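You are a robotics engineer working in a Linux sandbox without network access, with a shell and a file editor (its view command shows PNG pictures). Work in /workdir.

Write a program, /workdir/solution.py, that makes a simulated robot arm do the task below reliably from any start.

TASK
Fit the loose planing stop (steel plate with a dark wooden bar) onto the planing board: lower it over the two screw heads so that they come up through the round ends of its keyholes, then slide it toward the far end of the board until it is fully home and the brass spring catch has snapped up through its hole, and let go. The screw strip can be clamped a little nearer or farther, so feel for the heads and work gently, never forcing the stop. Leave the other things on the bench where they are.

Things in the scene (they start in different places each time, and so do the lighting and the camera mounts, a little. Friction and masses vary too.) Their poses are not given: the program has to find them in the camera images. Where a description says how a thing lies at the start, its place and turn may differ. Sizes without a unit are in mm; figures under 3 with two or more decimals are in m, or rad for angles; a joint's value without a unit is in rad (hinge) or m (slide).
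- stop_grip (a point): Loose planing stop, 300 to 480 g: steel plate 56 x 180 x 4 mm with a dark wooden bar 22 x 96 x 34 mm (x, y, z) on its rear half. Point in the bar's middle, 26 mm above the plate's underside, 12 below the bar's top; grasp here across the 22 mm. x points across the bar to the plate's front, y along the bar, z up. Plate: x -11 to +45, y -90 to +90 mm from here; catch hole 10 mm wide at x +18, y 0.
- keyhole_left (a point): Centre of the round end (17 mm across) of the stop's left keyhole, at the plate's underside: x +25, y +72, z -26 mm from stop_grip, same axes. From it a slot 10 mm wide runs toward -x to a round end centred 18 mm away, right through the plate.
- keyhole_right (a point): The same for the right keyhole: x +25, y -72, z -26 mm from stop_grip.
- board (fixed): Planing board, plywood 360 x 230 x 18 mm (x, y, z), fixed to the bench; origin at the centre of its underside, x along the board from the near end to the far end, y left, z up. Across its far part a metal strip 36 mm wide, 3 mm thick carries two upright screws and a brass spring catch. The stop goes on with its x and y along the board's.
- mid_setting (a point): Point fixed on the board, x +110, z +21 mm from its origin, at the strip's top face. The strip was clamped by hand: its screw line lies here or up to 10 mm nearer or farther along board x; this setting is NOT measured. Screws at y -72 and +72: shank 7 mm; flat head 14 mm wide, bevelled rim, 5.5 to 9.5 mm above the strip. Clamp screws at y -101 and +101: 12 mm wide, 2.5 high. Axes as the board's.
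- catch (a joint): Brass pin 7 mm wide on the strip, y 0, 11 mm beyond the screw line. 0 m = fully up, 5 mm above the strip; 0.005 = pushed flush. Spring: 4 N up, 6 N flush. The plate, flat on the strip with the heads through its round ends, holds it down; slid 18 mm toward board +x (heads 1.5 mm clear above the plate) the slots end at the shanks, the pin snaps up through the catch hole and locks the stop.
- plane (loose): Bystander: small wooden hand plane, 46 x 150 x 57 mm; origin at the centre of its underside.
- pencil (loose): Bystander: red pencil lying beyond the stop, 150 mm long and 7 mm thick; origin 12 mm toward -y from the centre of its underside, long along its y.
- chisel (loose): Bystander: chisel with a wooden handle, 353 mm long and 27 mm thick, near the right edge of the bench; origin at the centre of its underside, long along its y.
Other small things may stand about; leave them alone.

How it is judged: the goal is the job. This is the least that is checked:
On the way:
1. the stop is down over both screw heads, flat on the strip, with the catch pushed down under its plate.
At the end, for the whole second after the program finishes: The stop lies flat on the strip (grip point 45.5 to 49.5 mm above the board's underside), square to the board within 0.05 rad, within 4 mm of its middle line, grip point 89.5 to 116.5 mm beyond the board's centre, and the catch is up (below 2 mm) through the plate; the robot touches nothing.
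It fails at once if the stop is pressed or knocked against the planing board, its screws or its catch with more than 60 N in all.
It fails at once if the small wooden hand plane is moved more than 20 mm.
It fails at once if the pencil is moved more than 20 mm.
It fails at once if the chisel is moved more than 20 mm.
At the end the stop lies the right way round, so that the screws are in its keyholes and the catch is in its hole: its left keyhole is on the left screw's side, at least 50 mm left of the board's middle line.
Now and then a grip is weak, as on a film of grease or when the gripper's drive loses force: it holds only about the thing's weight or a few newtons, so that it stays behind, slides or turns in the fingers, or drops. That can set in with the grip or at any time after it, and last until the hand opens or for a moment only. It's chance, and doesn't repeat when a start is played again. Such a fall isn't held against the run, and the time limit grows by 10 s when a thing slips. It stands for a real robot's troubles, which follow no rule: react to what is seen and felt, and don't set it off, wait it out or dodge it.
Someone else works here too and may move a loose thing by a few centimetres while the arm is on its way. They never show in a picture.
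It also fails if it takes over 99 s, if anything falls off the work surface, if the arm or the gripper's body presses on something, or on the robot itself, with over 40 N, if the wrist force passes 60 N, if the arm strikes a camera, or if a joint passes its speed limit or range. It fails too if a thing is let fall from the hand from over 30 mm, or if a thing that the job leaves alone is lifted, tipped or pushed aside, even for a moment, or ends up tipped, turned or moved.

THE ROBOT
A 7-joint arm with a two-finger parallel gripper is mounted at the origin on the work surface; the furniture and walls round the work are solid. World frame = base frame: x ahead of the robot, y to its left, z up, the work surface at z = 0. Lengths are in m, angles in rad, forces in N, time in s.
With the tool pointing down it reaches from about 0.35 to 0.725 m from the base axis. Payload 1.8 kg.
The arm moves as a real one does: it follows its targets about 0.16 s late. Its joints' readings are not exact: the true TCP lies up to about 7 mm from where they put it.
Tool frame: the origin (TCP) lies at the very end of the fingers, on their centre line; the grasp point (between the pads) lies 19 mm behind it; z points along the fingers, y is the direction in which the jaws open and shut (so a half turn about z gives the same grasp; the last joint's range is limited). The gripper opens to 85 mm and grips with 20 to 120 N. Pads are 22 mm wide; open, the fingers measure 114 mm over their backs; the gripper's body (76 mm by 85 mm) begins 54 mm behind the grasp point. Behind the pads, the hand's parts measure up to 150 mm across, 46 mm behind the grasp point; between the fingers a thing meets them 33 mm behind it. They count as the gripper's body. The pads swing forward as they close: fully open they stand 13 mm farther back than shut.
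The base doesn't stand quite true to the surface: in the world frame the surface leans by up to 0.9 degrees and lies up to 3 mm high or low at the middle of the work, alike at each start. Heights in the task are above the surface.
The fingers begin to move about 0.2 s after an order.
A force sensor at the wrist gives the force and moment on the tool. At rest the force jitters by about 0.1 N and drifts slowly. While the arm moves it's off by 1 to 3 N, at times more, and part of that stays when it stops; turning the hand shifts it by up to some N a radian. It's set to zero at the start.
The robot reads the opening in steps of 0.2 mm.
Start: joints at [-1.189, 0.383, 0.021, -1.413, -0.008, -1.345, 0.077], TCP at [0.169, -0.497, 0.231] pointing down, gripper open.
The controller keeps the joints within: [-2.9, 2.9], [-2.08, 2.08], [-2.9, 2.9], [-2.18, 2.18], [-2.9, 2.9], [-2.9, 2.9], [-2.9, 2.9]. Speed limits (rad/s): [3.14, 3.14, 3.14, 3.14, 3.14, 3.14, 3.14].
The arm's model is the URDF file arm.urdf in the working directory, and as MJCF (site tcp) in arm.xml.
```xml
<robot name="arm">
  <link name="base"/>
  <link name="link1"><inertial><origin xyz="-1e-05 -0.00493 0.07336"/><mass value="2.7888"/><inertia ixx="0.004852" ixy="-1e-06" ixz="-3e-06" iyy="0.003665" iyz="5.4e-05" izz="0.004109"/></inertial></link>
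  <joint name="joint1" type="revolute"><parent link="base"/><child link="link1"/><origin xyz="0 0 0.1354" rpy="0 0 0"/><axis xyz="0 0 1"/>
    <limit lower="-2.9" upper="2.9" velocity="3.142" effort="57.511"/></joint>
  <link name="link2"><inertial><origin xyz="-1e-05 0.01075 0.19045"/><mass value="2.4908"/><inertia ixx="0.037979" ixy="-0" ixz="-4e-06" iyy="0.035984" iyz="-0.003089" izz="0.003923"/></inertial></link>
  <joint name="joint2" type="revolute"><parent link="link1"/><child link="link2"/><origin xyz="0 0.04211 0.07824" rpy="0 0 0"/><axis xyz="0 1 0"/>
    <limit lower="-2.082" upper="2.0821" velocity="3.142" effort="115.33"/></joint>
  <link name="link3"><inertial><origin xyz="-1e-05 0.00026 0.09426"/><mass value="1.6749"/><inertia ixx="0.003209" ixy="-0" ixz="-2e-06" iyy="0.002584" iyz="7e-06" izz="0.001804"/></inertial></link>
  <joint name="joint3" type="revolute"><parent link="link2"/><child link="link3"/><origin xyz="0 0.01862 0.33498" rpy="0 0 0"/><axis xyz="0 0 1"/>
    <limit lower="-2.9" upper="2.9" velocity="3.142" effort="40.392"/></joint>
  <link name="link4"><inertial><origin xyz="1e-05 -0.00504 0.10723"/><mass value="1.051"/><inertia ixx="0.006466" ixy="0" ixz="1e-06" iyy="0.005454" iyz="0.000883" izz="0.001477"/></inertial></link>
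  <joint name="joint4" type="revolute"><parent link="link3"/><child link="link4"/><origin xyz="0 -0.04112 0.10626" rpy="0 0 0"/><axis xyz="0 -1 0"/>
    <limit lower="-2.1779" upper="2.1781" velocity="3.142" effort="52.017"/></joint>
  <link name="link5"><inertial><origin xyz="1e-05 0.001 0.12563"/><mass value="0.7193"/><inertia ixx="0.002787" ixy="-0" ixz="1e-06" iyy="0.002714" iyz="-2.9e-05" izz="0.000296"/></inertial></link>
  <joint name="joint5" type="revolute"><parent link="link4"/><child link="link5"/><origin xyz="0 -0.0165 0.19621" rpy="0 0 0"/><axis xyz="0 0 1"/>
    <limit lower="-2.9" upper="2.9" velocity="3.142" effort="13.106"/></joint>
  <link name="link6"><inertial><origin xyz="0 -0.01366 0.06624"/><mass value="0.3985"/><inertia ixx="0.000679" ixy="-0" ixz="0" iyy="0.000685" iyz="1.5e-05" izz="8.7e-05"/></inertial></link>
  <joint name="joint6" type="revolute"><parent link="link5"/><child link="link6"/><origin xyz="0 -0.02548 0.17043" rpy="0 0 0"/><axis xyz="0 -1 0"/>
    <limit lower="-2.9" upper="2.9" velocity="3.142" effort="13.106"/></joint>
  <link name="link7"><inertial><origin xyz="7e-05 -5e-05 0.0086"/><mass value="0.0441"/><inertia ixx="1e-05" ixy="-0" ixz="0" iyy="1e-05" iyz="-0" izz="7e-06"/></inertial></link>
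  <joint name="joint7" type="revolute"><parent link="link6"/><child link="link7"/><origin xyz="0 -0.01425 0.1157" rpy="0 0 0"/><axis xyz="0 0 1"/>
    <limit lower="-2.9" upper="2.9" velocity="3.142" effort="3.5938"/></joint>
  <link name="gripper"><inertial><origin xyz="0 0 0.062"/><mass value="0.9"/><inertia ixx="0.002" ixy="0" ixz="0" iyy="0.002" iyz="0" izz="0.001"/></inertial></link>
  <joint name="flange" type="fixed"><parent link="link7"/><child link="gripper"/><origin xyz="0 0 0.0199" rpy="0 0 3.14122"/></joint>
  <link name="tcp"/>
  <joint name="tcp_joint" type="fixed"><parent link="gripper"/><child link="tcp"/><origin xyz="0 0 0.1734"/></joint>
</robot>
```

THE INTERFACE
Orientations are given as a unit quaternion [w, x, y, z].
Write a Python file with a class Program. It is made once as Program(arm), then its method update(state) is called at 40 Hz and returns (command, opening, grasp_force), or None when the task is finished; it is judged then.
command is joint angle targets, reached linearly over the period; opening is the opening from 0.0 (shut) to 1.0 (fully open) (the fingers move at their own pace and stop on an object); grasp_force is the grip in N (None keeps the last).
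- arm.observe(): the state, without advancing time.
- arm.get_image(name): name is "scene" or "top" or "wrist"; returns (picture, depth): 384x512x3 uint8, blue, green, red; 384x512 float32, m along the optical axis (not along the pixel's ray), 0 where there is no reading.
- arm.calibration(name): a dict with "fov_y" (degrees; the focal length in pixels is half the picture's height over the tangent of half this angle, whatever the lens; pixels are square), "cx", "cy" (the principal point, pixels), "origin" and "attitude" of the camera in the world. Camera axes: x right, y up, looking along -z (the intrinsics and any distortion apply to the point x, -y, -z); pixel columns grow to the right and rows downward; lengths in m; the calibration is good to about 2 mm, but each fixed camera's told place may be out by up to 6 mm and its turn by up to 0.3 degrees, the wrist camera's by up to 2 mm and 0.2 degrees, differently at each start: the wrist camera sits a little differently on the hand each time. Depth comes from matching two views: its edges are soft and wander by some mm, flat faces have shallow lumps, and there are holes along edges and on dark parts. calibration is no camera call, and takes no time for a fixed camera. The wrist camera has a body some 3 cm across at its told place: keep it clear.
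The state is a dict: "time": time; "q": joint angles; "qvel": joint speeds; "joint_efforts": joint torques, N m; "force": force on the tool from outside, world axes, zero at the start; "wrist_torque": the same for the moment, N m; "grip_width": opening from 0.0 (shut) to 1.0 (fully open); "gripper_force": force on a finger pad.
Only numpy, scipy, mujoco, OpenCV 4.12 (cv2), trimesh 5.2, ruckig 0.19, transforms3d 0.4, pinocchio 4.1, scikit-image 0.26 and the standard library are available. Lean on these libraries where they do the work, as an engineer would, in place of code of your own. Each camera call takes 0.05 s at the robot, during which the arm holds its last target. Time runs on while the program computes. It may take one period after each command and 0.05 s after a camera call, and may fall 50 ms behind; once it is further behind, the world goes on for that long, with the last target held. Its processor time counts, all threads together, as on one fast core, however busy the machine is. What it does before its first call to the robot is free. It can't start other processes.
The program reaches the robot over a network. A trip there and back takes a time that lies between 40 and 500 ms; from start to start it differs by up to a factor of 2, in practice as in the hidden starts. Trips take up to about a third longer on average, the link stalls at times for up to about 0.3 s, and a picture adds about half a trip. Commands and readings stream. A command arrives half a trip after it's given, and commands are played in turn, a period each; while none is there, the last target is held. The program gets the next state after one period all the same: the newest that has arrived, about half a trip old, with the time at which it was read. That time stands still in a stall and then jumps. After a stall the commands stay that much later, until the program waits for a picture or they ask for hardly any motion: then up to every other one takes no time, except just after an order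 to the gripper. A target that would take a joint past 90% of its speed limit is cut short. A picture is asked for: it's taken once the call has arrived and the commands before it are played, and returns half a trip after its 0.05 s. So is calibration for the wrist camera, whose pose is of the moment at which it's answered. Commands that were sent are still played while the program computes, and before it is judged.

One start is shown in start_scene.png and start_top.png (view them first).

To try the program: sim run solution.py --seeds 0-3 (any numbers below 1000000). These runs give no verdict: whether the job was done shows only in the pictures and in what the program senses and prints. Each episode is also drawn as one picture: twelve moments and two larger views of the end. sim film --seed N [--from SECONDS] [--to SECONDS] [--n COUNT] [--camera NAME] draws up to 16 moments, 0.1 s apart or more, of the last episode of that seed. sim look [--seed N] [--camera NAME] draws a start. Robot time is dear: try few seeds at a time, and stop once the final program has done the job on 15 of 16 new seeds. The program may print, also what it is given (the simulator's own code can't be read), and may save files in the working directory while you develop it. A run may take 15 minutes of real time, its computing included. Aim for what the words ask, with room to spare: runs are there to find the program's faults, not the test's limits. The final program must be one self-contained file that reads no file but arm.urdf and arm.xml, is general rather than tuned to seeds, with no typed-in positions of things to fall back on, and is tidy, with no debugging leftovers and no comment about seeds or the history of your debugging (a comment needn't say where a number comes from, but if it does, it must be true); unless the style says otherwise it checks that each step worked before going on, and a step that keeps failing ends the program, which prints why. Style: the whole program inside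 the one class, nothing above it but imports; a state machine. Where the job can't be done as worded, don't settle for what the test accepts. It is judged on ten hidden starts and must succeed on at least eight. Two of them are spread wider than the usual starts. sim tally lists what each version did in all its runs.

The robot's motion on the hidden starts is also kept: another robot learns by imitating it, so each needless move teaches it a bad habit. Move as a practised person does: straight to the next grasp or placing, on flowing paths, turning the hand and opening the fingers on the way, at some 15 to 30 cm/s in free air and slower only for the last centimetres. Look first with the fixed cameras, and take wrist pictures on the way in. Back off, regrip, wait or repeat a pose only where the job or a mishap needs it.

View /workdir/start_scene.png

View /workdir/start_top.png

```bash
cd /workdir; ls -la; cat arm.xml; sim --help; nproc; python -V
```

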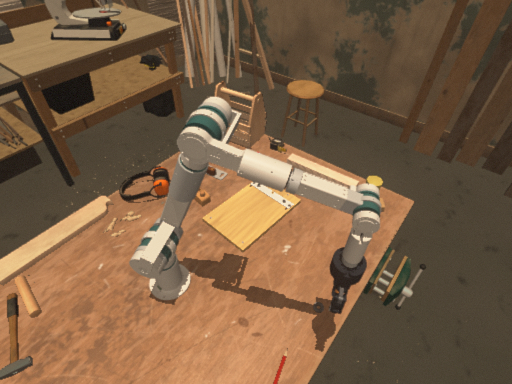

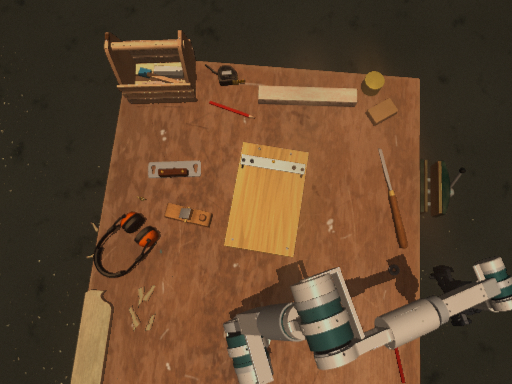

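```text
total 608
drwxr-xr-x  3 agent agent   4096 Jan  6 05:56 .
drwxr-xr-x 23 root  root    4096 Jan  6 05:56 ..
-rw-r--r--  1 agent agent   3451 Jan  1  1970 arm.urdf
-rw-r--r--  1 agent agent   2390 Jan  1  1970 arm.xml
drwxr-xr-x  2 agent agent   4096 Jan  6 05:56 pics
-rw-r--r--  1 agent agent 318509 Jan  1  1970 start_scene.png
-rw-r--r--  1 agent agent 279556 Jan  1  1970 start_top.png
<mujoco model="arm">
  <compiler angle="radian" eulerseq="XYZ"/>
  <worldbody>
    <body name="link1" pos="0 0 0.1354" euler="0 0 0">
      <joint name="joint1" axis="0 0 1" range="-2.9 2.9" armature="0.254"/>
      <inertial pos="-1e-05 -0.00493 0.07336" mass="2.7888" fullinertia="0.004852 0.003665 0.004109 -1e-06 -3e-06 5.4e-05"/>
      <body name="link2" pos="0 0.04211 0.07824" euler="0 0 0">
        <joint name="joint2" axis="0 1 0" range="-2.082 2.0821" armature="0.477"/>
        <inertial pos="-1e-05 0.01075 0.19045" mass="2.4908" fullinertia="0.037979 0.035984 0.003923 -0 -4e-06 -0.003089"/>
        <body name="link3" pos="0 0.01862 0.33498" euler="0 0 0">
          <joint name="joint3" axis="0 0 1" range="-2.9 2.9" armature="0.111"/>
          <inertial pos="-1e-05 0.00026 0.09426" mass="1.6749" fullinertia="0.003209 0.002584 0.001804 -0 -2e-06 7e-06"/>
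          <body name="link4" pos="0 -0.04112 0.10626" euler="0 0 0">
            <joint name="joint4" axis="0 -1 0" range="-2.1779 2.1781" armature="0.12"/>
            <inertial pos="1e-05 -0.00504 0.10723" mass="1.051" fullinertia="0.006466 0.005454 0.001477 0 1e-06 0.000883"/>
            <body name="link5" pos="0 -0.0165 0.19621" euler="0 0 0">
              <joint name="joint5" axis="0 0 1" range="-2.9 2.9" armature="0.0252"/>
              <inertial pos="1e-05 0.001 0.12563" mass="0.7193" fullinertia="0.002787 0.002714 0.000296 -0 1e-06 -2.9e-05"/>
              <body name="link6" pos="0 -0.02548 0.17043" euler="0 0 0">
                <joint name="joint6" axis="0 -1 0" range="-2.9 2.9" armature="0.0246"/>
                <inertial pos="0 -0.01366 0.06624" mass="0.3985" fullinertia="0.000679 0.000685 8.7e-05 -0 0 1.5e-05"/>
                <body name="link7" pos="0 -0.01425 0.1157" euler="0 0 0">
                  <joint name="joint7" axis="0 0 1" range="-2.9 2.9" armature="0.00252"/>
                  <inertial pos="7e-05 -5e-05 0.0086" mass="0.0441" fullinertia="1e-05 1e-05 7e-06 -0 0 -0"/>
                  <body name="gripper" pos="0 0 0.0199" euler="0 0 3.14122">
                    <inertial pos="0 0 0.062" mass="0.9" diaginertia="0.002 0.002 0.001"/>
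                    <site name="tcp" pos="0 0 0.1734"/>
                  </body>
                </body>
              </body>
            </body>
          </body>
        </body>
      </body>
    </body>
  </worldbody>
</mujoco>usage: sim [-h] {run,look,film,tally} ...

positional arguments:
  {run,look,film,tally}

options:
  -h, --help            show this help message and exit
4
Python 3.13.15
```

```bash
cd /workdir; for c in run look film tally; do sim $c --help; done; ls pics; for s in 1 2 3; do sim look --seed $s --camera top; done; sim look --seed 1 --camera wrist; ls pics
```

```text
usage: sim run [-h] [--seeds SEEDS] [--film] program

positional arguments:
  program

options:
  -h, --help     show this help message and exit
  --seeds SEEDS
  --film
usage: sim look [-h] [--seed SEED] [--camera CAMERA]

options:
  -h, --help       show this help message and exit
  --seed SEED
  --camera CAMERA
usage: sim film [-h] [--seed SEED] [--from START] [--to STOP] [--n N]
                [--camera CAMERA]

options:
  -h, --help       show this help message and exit
  --seed SEED
  --from START
  --to STOP
  --n N
  --camera CAMERA
usage: sim tally [-h] [program]

positional arguments:
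  program

options:
  -h, --help  show this help message and exit
picture: /workdir/pics/look_1.png
picture: /workdir/pics/look_2.png
picture: /workdir/pics/look_3.png
picture: /workdir/pics/look_4.png
look_1.png
look_2.png
look_3.png
look_4.png
```

View /workdir/pics/look_1.png

View /workdir/pics/look_2.png

View /workdir/pics/look_3.png

View /workdir/pics/look_4.png

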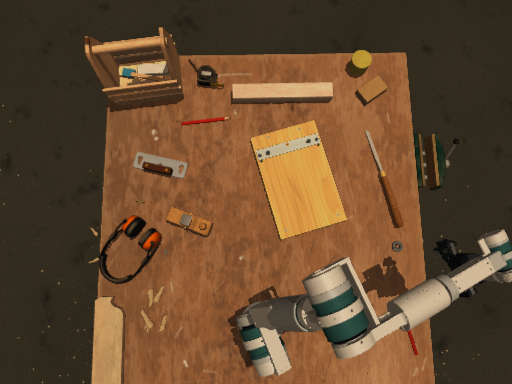

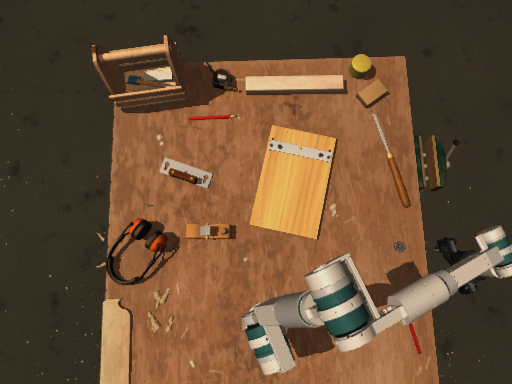

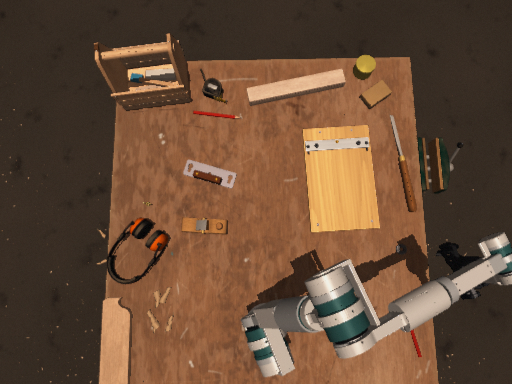

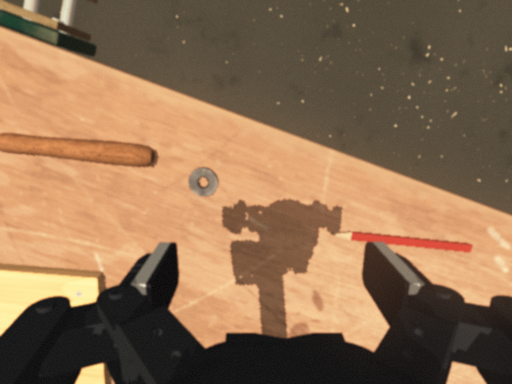

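```bash
cd /workdir; mkdir -p data; cat > probe.py <<'E'
import pickle, time, os, numpy as np
class Program:
    def __init__(s, arm):
        d={'state':arm.observe()}
        for n in ('top','scene','wrist'):
            d[n+'_cal']=arm.calibration(n); print(n,d[n+'_cal'],arm.observe()['time'])
            d[n]=arm.get_image(n); print(arm.observe()['time'])
        print(d['state'])
        k=len(os.listdir('data'))
        pickle.dump(d,open(f'data/p{k}.pkl','wb'))
    def update(s,st): return None
E
sim run probe.py --seeds 0-2; ls data
```

```text
seed 0: ran (2.57 s)
  peaks (forces smoothed over 0.04 s; joint_speed as a share of its limit): {'wrist_N': 0.25, 'joint_speed': 0.01}
  printed:
    top {'fov_y': 50.7775288058775, 'cx': 263.37135949518705, 'cy': 184.7119876843602, 'origin': array([0.21899041, 0.01388498, 1.35467222]), 'attitude': array([-0.70238129, -0.06625174,  0.06821364,  0.70542054])} 0.0
    0.2417
    scene {'fov_y': 61.73321037121236, 'cx': 253.317371363403, 'cy': 191.37567203271604, 'origin': array([-0.27496309, -0.60327654,  0.99803623]), 'attitude': array([ 0.82765248,  0.34348809, -0.15429637, -0.41617296])} 0.2417
    0.5917
    wrist {'fov_y': 63.71033680175435, 'cx': 252.18455575118008, 'cy': 192.007753803236, 'origin': array([ 0.20127144, -0.55879963,  0.3709692 ]), 'attitude': array([-0.16113035,  0.01570868, -0.13566157,  0.97743858])} 0.7917
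    1.1667
    {'time': 0.0, 'q': array([-1.19133556,  0.38897006,  0.02560488, -1.41371842,  0.00368939,
           -1.34233159,  0.07780485]), 'qvel': array([ 0.0018201 , -0.00057547,  0.00215081,  0.00067071,  0.0175392 ,
            0.00477962,  0.00042597]), 'joint_efforts': array([ 1.19628772e-01, -1.74794385e+01, -6.78906225e-01,  1.06660584e+01,
           -3.38177453e-01,  8.60823975e-03,  4.92757329e-02]), 'force': array([0., 0., 0.]), 'wrist_torque': array([-0.00364884, -0.00236021, -0.00548844]), 'gripper_force': 0.0, 'grip_width': 0.9989461358313818}
seed 1: ran (2.84 s)
  peaks (forces smoothed over 0.04 s; joint_speed as a share of its limit): {'wrist_N': 0.25, 'joint_speed': 0.01}
  printed:
    top {'fov_y': 50.7775288058775, 'cx': 263.37135949518705, 'cy': 184.7119876843602, 'origin': array([0.21871496, 0.0031885 , 1.35020543]), 'attitude': array([-0.69808474, -0.05647934,  0.06095784,  0.71117643])} 0.0
    0.3083
    scene {'fov_y': 61.73321037121236, 'cx': 253.317371363403, 'cy': 191.37567203271604, 'origin': array([-0.25876238, -0.58488833,  1.00049427]), 'attitude': array([ 0.83080617,  0.34430094, -0.16254177, -0.40595337])} 0.3083
    0.75
    wrist {'fov_y': 63.71033680175435, 'cx': 252.18455575118008, 'cy': 192.007753803236, 'origin': array([ 0.20119426, -0.55883115,  0.37098269]), 'attitude': array([-0.16111971,  0.01587864, -0.13561802,  0.97744364])} 0.9917
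    1.4167
    {'time': 0.0, 'q': array([-1.19132337,  0.38898124,  0.02558788, -1.41373056,  0.00369284,
           -1.34229935,  0.07778075]), 'qvel': array([0.0021687 , 0.00030985, 0.00669901, 0.00273303, 0.01783845,
           0.00297009, 0.00110895]), 'joint_efforts': array([  0.12680981, -17.42600481,  -0.65321867,  10.72966534,
            -0.29057935,   0.02913054,   0.0484391 ]), 'force': array([0., 0., 0.]), 'wrist_torque': array([ 0.00541605, -0.01239167,  0.0036662 ]), 'gripper_force': 0.0, 'grip_width': 0.9989461358313818}
seed 2: ran (2.63 s)
  peaks (forces smoothed over 0.04 s; joint_speed as a share of its limit): {'wrist_N': 0.25, 'joint_speed': 0.01}
  printed:
    top {'fov_y': 50.7775288058775, 'cx': 263.37135949518705, 'cy': 184.7119876843602, 'origin': array([ 0.20532119, -0.00429794,  1.37924087]), 'attitude': array([-0.69355052, -0.06695548,  0.06401537,  0.71442752])} 0.0
    0.2583
    scene {'fov_y': 61.73321037121236, 'cx': 253.317371363403, 'cy': 191.37567203271604, 'origin': array([-0.27952852, -0.60356516,  1.00668207]), 'attitude': array([ 0.83367316,  0.34003801, -0.16194008, -0.40390423])} 0.2583
    0.6417
    wrist {'fov_y': 63.71033680175435, 'cx': 252.18455575118008, 'cy': 192.007753803236, 'origin': array([ 0.20113234, -0.55886002,  0.37099392]), 'attitude': array([-0.16111165,  0.01601804, -0.13558107,  0.97744782])} 0.85
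    1.2167
    {'time': 0.0, 'q': array([-1.19130696,  0.38898165,  0.02559572, -1.41371956,  0.00367957,
           -1.34228956,  0.07778888]), 'qvel': array([ 0.00569007,  0.00126101,  0.00555375, -0.00106724,  0.01754416,
            0.00175371,  0.00037205]), 'joint_efforts': array([ 1.18664807e-01, -1.74750509e+01, -7.33079637e-01,  1.06654756e+01,
           -3.23538707e-01,  1.22347122e-02, -8.52131430e-03]), 'force': array([0., 0., 0.]), 'wrist_torque': array([ 0.00136401,  0.00711614, -0.00387572]), 'gripper_force': 0.0, 'grip_width': 0.9989461358313818}
3 run
p0.pkl
p1.pkl
p2.pkl
```

```bash
cd /workdir; cat > lib.py <<'E'
import pickle, numpy as np, cv2, mujoco
from scipy.spatial.transform import Rotation as Rot
np.set_printoptions(precision=4,suppress=True,linewidth=160)
m=mujoco.MjModel.from_xml_path('arm.xml'); dd=mujoco.MjData(m)
def fk(q):
    dd.qpos[:]=q; mujoco.mj_kinematics(m,dd); return dd.site_xpos[0].copy(), dd.site_xmat[0].reshape(3,3).copy()
def camR(c): return Rot.from_quat(c['attitude'],scalar_first=True).as_matrix()@np.diag([1,-1,-1.])
def cloud(c,z):
    f=192/np.tan(np.radians(c['fov_y'])/2); v,u=np.mgrid[:384,:512]
    P=np.stack([(u-c['cx'])/f*z,(v-c['cy'])/f*z,z],-1)
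    return P@camR(c).T+c['origin']
E
cat > a.py <<'E'
from lib import *
for k in range(3):
    d=pickle.load(open(f'data/p{k}.pkl','rb'))
    p,R=fk(d['state']['q']); c=d['wrist_cal']
    print(p,R, R.T@(c['origin']-p), R.T@camR(c),sep='\n')
    im,z=d['top']; P=cloud(d['top_cal'],z)
    h=np.clip((P[...,2]+0.02)/0.08,0,1); hv=cv2.applyColorMap((h*255).astype(np.uint8),cv2.COLORMAP_TURBO); hv[z==0]=0
    cv2.imwrite(f'pics/t{k}.png',cv2.resize(np.hstack([im[40:300,80:440],hv[40:300,80:440]]),None,fx=2.6,fy=2.6,interpolation=cv2.INTER_NEAREST))
    im,z=d['wrist']; P=cloud(d['wrist_cal'],z)
    h=np.clip((P[...,2]+0.02)/0.08,0,1); hv=cv2.applyColorMap((h*255).astype(np.uint8),cv2.COLORMAP_TURBO); hv[z==0]=0
    cv2.imwrite(f'pics/w{k}.png',np.hstack([im,hv]))
E
python a.py
```

View /workdir/pics/t0.png

View /workdir/pics/w0.png

```text
[ 0.173  -0.4965  0.2276]
[[ 0.3193 -0.9476  0.0109]
 [-0.9477 -0.3192  0.0082]
 [-0.0043 -0.013  -0.9999]]
[ 0.0675 -0.0086 -0.1435]
[[ 0.0001 -0.964  -0.2661]
 [ 1.     -0.0001  0.0006]
 [-0.0006 -0.2661  0.964 ]]
[ 0.173  -0.4965  0.2276]
[[ 0.3193 -0.9476  0.0109]
 [-0.9477 -0.3192  0.0083]
 [-0.0043 -0.013  -0.9999]]
[ 0.0675 -0.0087 -0.1435]
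[[ 0.0001 -0.9639 -0.2661]
 [ 1.      0.      0.0004]
 [-0.0003 -0.2661  0.9639]]
[ 0.173  -0.4964  0.2276]
[[ 0.3192 -0.9476  0.0109]
 [-0.9477 -0.3192  0.0083]
 [-0.0043 -0.013  -0.9999]]
[ 0.0675 -0.0088 -0.1435]
[[ 0.0001 -0.9639 -0.2661]
 [ 1.      0.0001  0.    ]
 [ 0.     -0.2661  0.9639]]
```

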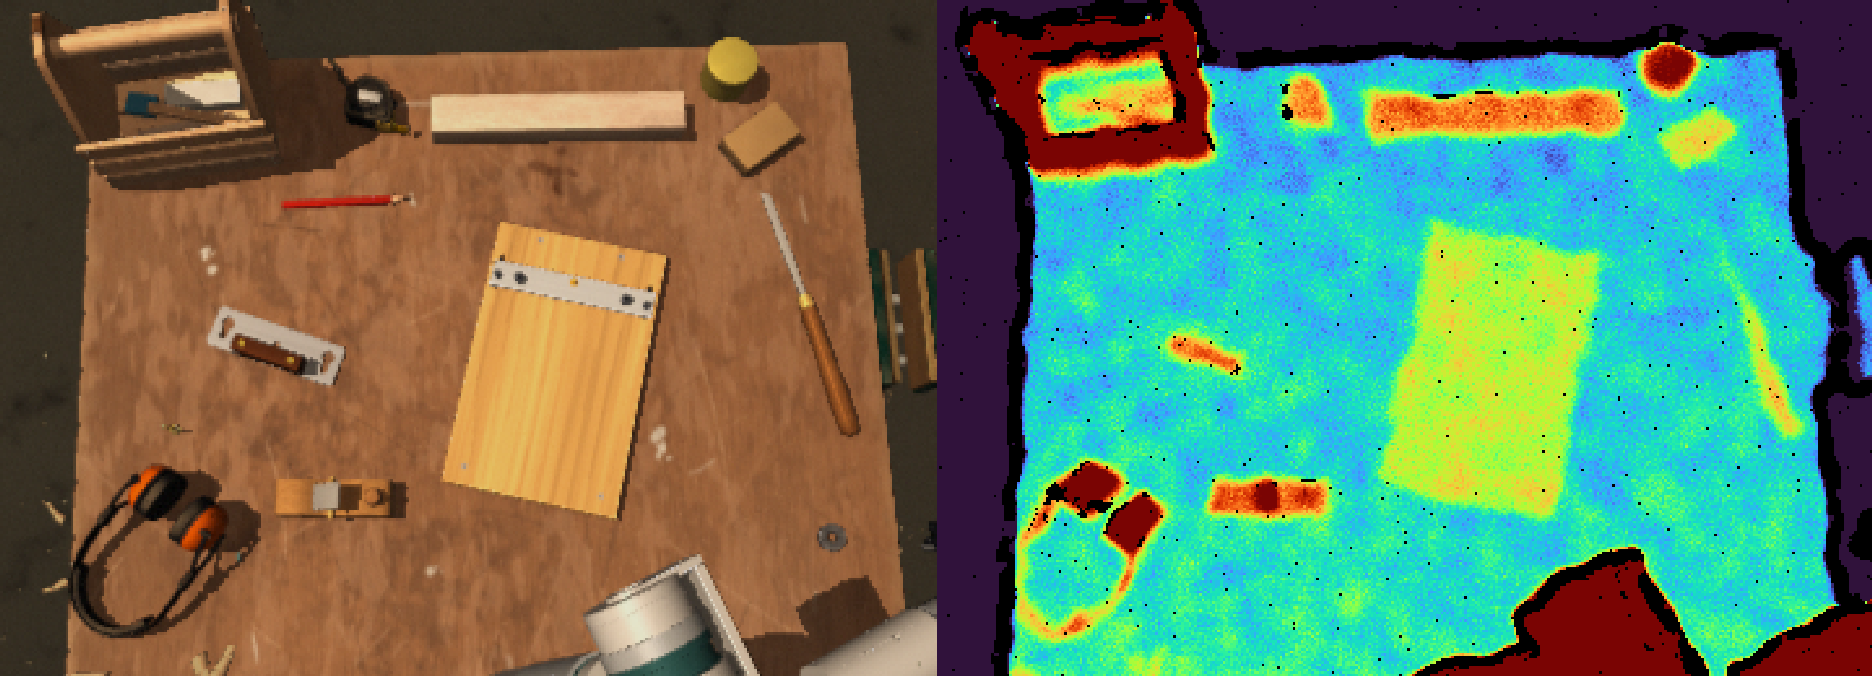

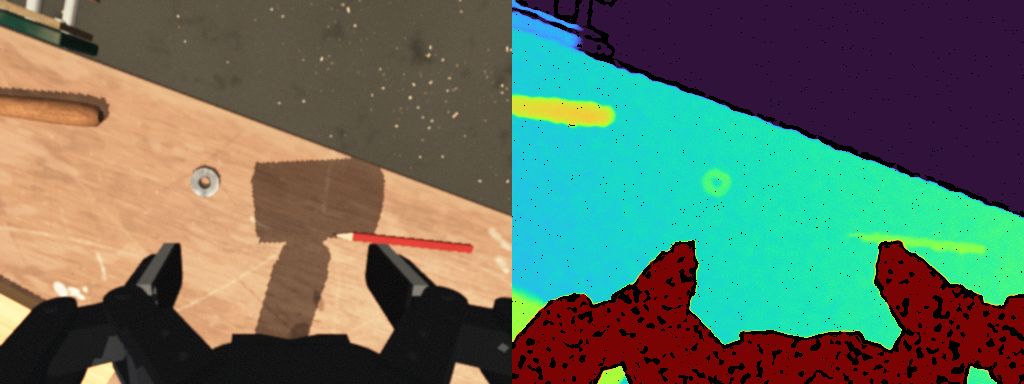

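```bash
cd /workdir; cat > a.py <<'E'
from lib import *
import time
def ortho(c,im,h,x0=0.15,x1=0.85,y0=-0.55,y1=0.6,r=0.001):
    X,Y=np.meshgrid(np.arange(x1,x0,-r),np.arange(y1,y0,-r),indexing='ij')
    P=(np.stack([X,Y,np.full_like(X,h)],-1)-c['origin'])@camR(c)
    f=192/np.tan(np.radians(c['fov_y'])/2)
    return cv2.remap(im,(P[...,0]/P[...,2]*f+c['cx']).astype('f'),(P[...,1]/P[...,2]*f+c['cy']).astype('f'),cv2.INTER_LINEAR)
out=[]
for k in range(3):
    d=pickle.load(open(f'data/p{k}.pkl','rb'))
    im,z=d['top']; c=d['top_cal'];P=cloud(c,z)
    s=(z>0)&(abs(P[...,2])<0.02)&(P[...,0]>0.15); Q=P[s]
    w=np.ones(len(Q),bool)
    for i in range(6):
        A=np.c_[Q[:,:2],np.ones(len(Q))]; co=np.linalg.lstsq(A[w],Q[w,2],rcond=None)[0]; r=Q[:,2]-A@co; w=abs(r)<0.006
    print(co,r[w].std())
    o=ortho(c,im,0.01,r=0.0015)
    g=(o[...,0]/(o[...,2]+8.)*255).clip(0,255).astype('uint8')
    out.append(np.hstack([o,cv2.cvtColor(g,cv2.COLOR_GRAY2BGR)]))
    im,z=d['wrist']; c=d['wrist_cal'];P=cloud(c,z)
    s=(z>0)&(abs(P[...,2])<0.02); Q=P[s]
    w=np.ones(len(Q),bool)
    for i in range(6):
        A=np.c_[Q[:,:2]-Q[:,:2].mean(0),np.ones(len(Q))]; co=np.linalg.lstsq(A[w],Q[w,2],rcond=None)[0]; r=Q[:,2]-A@co; w=abs(r)<0.003
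    print('wrist',co,r[w].std(),Q.mean(0))
cv2.imwrite('pics/a.png',np.vstack(out))
E
python a.py
```

View /workdir/pics/a.png

```text
[-0.0095  0.0015  0.0086] 0.003016554515219189
wrist [-0.0139 -0.0069  0.0059] 0.0008434524767932528 [ 0.2129 -0.422   0.0061]
[-0.0124  0.0031  0.0076] 0.0029950500352878464
wrist [-0.0117 -0.0052  0.0091] 0.0008449803676206631 [ 0.2059 -0.4307  0.0091]
[-0.0091  0.      0.0178] 0.002879777989853828
wrist [-0.0095 -0.0048  0.0088] 0.000839071849452559 [ 0.2034 -0.4299  0.0089]
```

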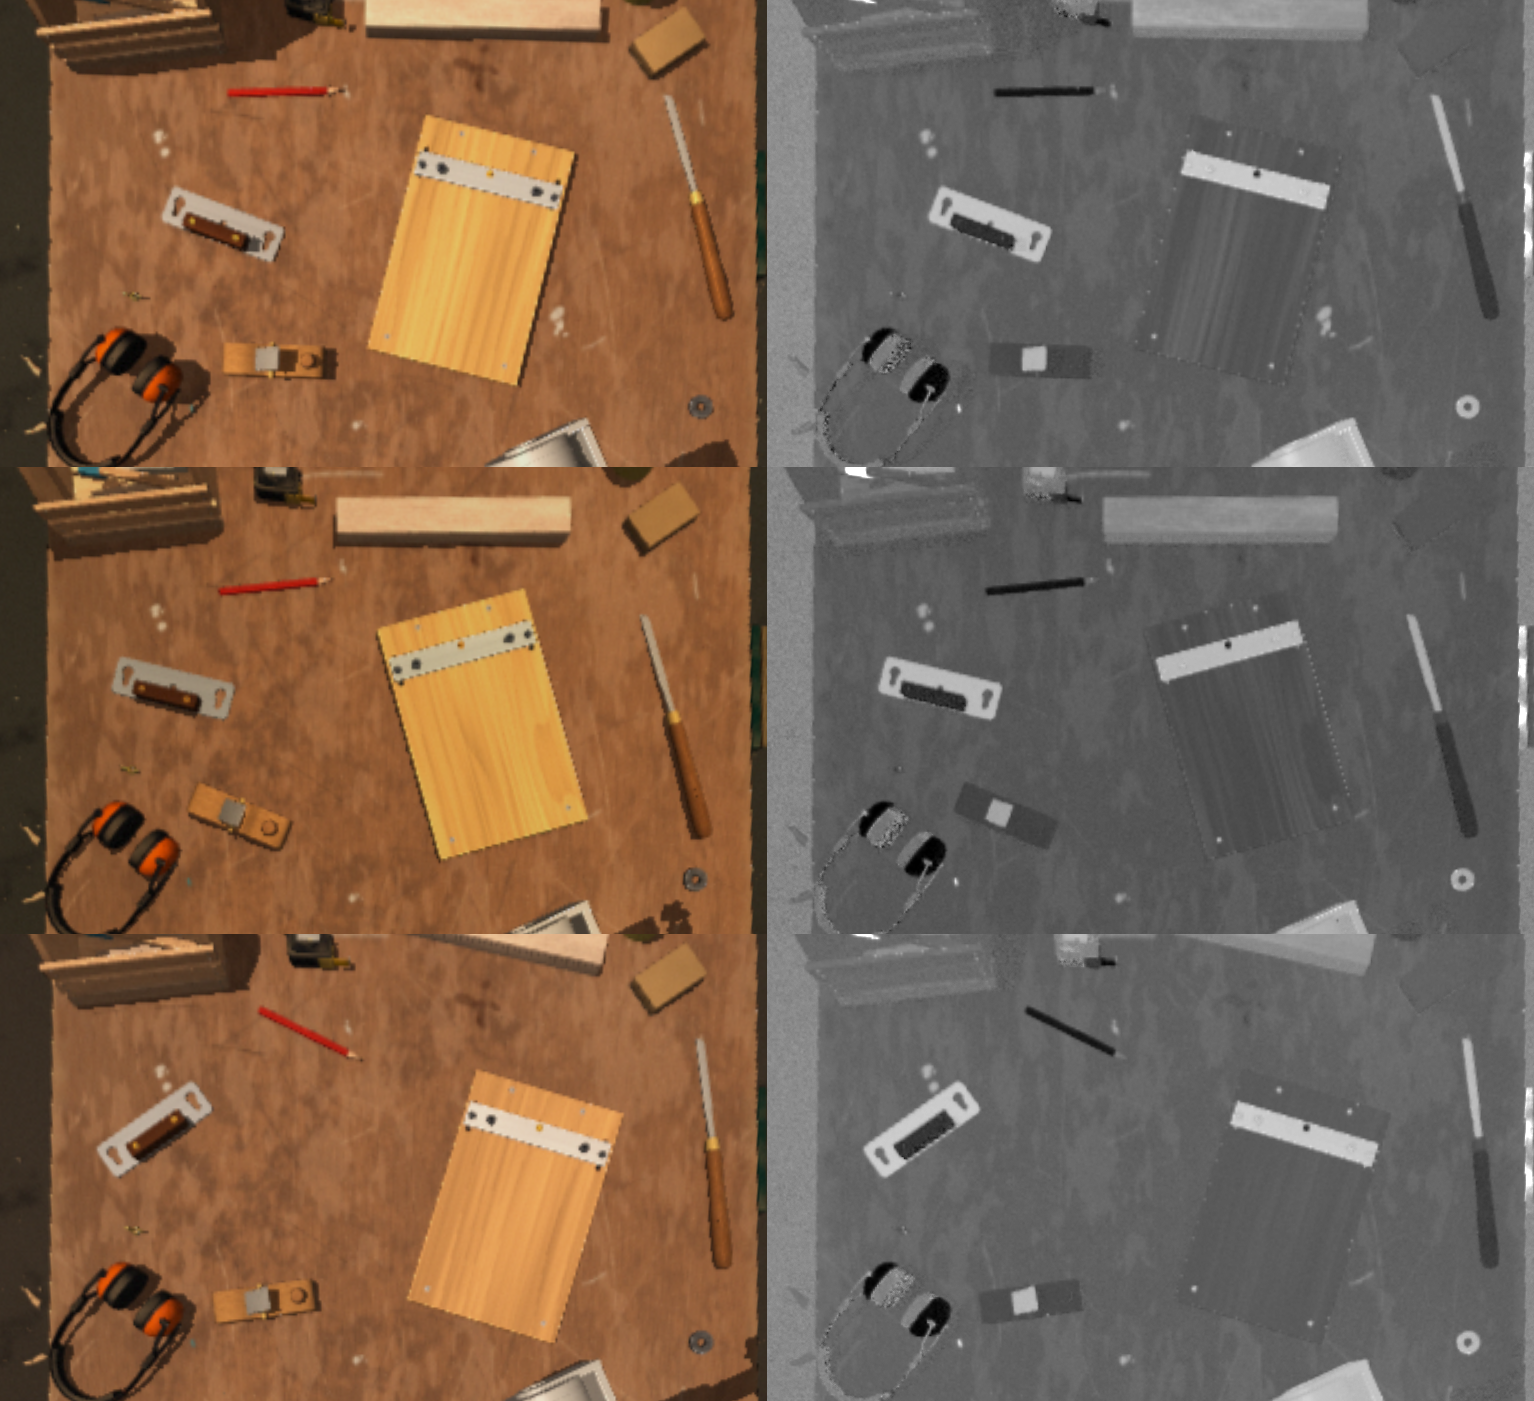

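```bash
cd /workdir; cat > probe2.py <<'E'
import pickle, os, numpy as np, cv2, mujoco
from scipy.spatial.transform import Rotation as Rot
class Program:
    def __init__(s, arm):
        s.m=mujoco.MjModel.from_xml_path('arm.xml'); s.d=mujoco.MjData(s.m)
        s.arm=arm; s.st=arm.observe(); s.q=s.st['q'].copy(); s.p,s.R=s.fk(s.q); s.op=1.; s.f=40; s.log=[]; s.pics={}; s.g=s.run(); s.tag=''
    def fk(s,q):
        s.d.qpos[:]=q; mujoco.mj_kinematics(s.m,s.d); return s.d.site_xpos[0].copy(), s.d.site_xmat[0].reshape(3,3).copy()
    def go(s,p,R):
        q=s.q.copy(); J=np.zeros((6,7))
        for i in range(4):
            a,A=s.fk(q); mujoco.mj_comPos(s.m,s.d); mujoco.mj_jacSite(s.m,s.d,J[:3],J[3:],0)
            e=np.r_[p-a,Rot.from_matrix(R@A.T).as_rotvec()]
            Ji=J.T@np.linalg.inv(J@J.T+1e-5*np.eye(6)); n=np.zeros(7); n[2]=-0.01*q[2]
            q+=Ji@e+(n-Ji@J@n)
        s.q=q; s.p=p; s.R=R
    def move(s,p,R=None,T=1.5):
        p0,R0=s.p,s.R; R=R0 if R is None else R; rv=Rot.from_matrix(R@R0.T).as_rotvec()
        for t in np.linspace(0,1,int(T*40)+1)[1:]:
            u=t**3*(10-15*t+6*t*t); s.go(p0+u*(p-p0),Rot.from_rotvec(u*rv).as_matrix()@R0); yield
    def wait(s,T):
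        for i in range(int(T*40)): yield
    def pic(s,name,cam='wrist'):
        im,z=s.arm.get_image(cam); st=s.arm.observe(); c=s.arm.calibration(cam)
        s.pics[name]=dict(im=im,z=z,c=c,q=st['q'],qc=s.q.copy()); return im,z,c
    def blobs(s,im,c,h):
        r=.002; X,Y=np.meshgrid(np.arange(.25,.8,r),np.arange(-.4,.55,r))
        Rc=Rot.from_quat(c['attitude'],scalar_first=True).as_matrix()@np.diag([1,-1,-1.])
        P=(np.stack([X,Y,np.full_like(X,h)],-1)-c['origin'])@Rc; f=192/np.tan(np.radians(c['fov_y'])/2)
        o=cv2.remap(im,(P[...,0]/P[...,2]*f+c['cx']).astype('f'),(P[...,1]/P[...,2]*f+c['cy']).astype('f'),1)
        g=(o[...,0]/(o[...,2]+8.)>.6).astype('uint8'); out=[]
        for k in cv2.findContours(g,0,1)[0]:
            (x,y),(a,b),t=cv2.minAreaRect(k); t=np.radians(t)
            if a>b: a,b,t=b,a,t+np.pi/2
            t=(t+np.pi/2)%np.pi-np.pi/2
            out.append((.25+x*r,-.4+y*r,a*r,b*r,t))
        return out
    def run(s):
        im,z,c=s.pic('top','top')
        st=min(s.blobs(im,c,.008),key=lambda b:abs(b[2]-.056)+abs(b[3]-.18)); sp=min(s.blobs(im,c,.025),key=lambda b:abs(b[2]-.036)+abs(b[3]-.22))
        print(st,sp)
        def fr(t): return np.array([np.cos(t),np.sin(t),0]),np.array([-np.sin(t),np.cos(t),0])
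        def tool(t):
            x,y=fr(t); return np.stack([-y,-x,[0,0,-1]],1)
        bx,by=fr(sp[4]); B=np.array([sp[0],sp[1],0]); Z=np.array([0,0,1.])
        yield from s.move(B-.025*bx+.15*Z,tool(sp[4]),2.5); yield from s.wait(.4); s.pic('strip')
        sx,sy=fr(st[4]); S=np.array([st[0],st[1],0])-.017*sx
        s.op=.7
        yield from s.move(S+.12*Z,tool(st[4]),2); yield from s.wait(.4); s.pic('stop120')
        yield from s.move(S+.07*Z,None,.8); yield from s.wait(.4); im,z,c=s.pic('stop70')
        Rc=Rot.from_quat(c['attitude'],scalar_first=True).as_matrix()@np.diag([1,-1,-1.]); f=192/np.tan(np.radians(c['fov_y'])/2); v,u=np.mgrid[:384,:512]
        P=np.stack([(u-c['cx'])/f*z,(v-c['cy'])/f*z,z],-1)@Rc.T+c['origin']; ok=z>0
        h=np.median(P[ok&(P[...,2]<.02)][:,2]); bar=P[ok&(abs(P[...,2]-h-.038)<.003)&(abs((P-S)@sx)<.03)&(abs((P-S)@sy)<.07)]
        S=S+sx*np.median((bar-S)@sx)+sy*np.mean(np.percentile((bar-S)@sy,[2,98])); print('h',h,S,len(bar))
        yield from s.move(S+(h+.011)*Z,None,1); s.op=0; s.tag='close'; yield from s.wait(1.3); s.pic('grasped'); s.tag='lift'
        yield from s.move(S+(h+.07)*Z,None,.8); s.tag='carry'
        yield from s.move(B-.025*bx+(h+.07)*Z,tool(sp[4]),2); yield from s.wait(.4); s.pic('over70')
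        yield from s.move(B-.025*bx+(h+.052)*Z,None,.6); yield from s.wait(.4); s.pic('over52')
        yield from s.move(B-.05*bx+(h+.052)*Z,None,.6); yield from s.wait(.4); s.pic('back52')
        yield from s.move(B-.035*bx+(h+.048)*Z,None,.6); yield from s.wait(.6); f0=s.st['force'].copy(); s.tag='touch'
        for i in range(240):
            s.go(s.p-.0001*Z,s.R); yield
            if s.st['force'][2]-f0[2]>8: break
        yield from s.wait(1); s.pic('touch'); s.tag='up'
        yield from s.move(s.p+.01*Z,None,1.5); s.tag='away'
        yield from s.move(s.p-.1*bx,None,1.); yield from s.wait(.6); f0=s.st['force'].copy()
        yield from s.move(s.p*[1,1,0]+(h+.036)*Z,None,.8); s.tag='flat'
        for i in range(200):
            s.go(s.p-.0001*Z,s.R); yield
            if s.st['force'][2]-f0[2]>12: break
        yield from s.wait(1); s.tag='open'; s.op=.6; yield from s.wait(.8)
        yield from s.move(s.p+.07*Z,None,.8); yield from s.wait(.4); s.pic('onboard'); s.pic('top2','top')
        pickle.dump((s.pics,s.log),open('data/q%d.pkl'%len(os.listdir('data')),'wb'))
    def update(s,st):
        s.st=st
        try: next(s.g)
        except StopIteration: return None
        s.log.append((s.tag,st,s.q.copy(),s.p.copy()))
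        return s.q,s.op,s.f
E
sim run probe2.py --seeds 0; ls data pics
```

```text
seed 0: ran (34.78 s)
  peaks (forces smoothed over 0.04 s; joint_speed as a share of its limit): {'wrist_N': 22.67, 'joint_speed': 0.38}
  printed:
    (0.5585335083007812, 0.36949420166015623, 0.058148880004882816, 0.18098240661621093, np.float64(0.6146629059124682)) (0.5464661865234375, -0.2027081756591797, 0.03925299072265625, 0.220126953125, np.float64(-0.3028849060421832))
    h 0.0044527991947381496 [0.54376337 0.35733308 0.        ] 4837
seed 0 drawn, picture: /workdir/pics/film_4_0.png
1 run
data:
p0.pkl
p1.pkl
p2.pkl
q3.pkl

pics:
a.png
film_4_0.png
look_1.png
look_2.png
look_3.png
look_4.png
t0.png
t1.png
t2.png
w0.png
w1.png
w2.png
```

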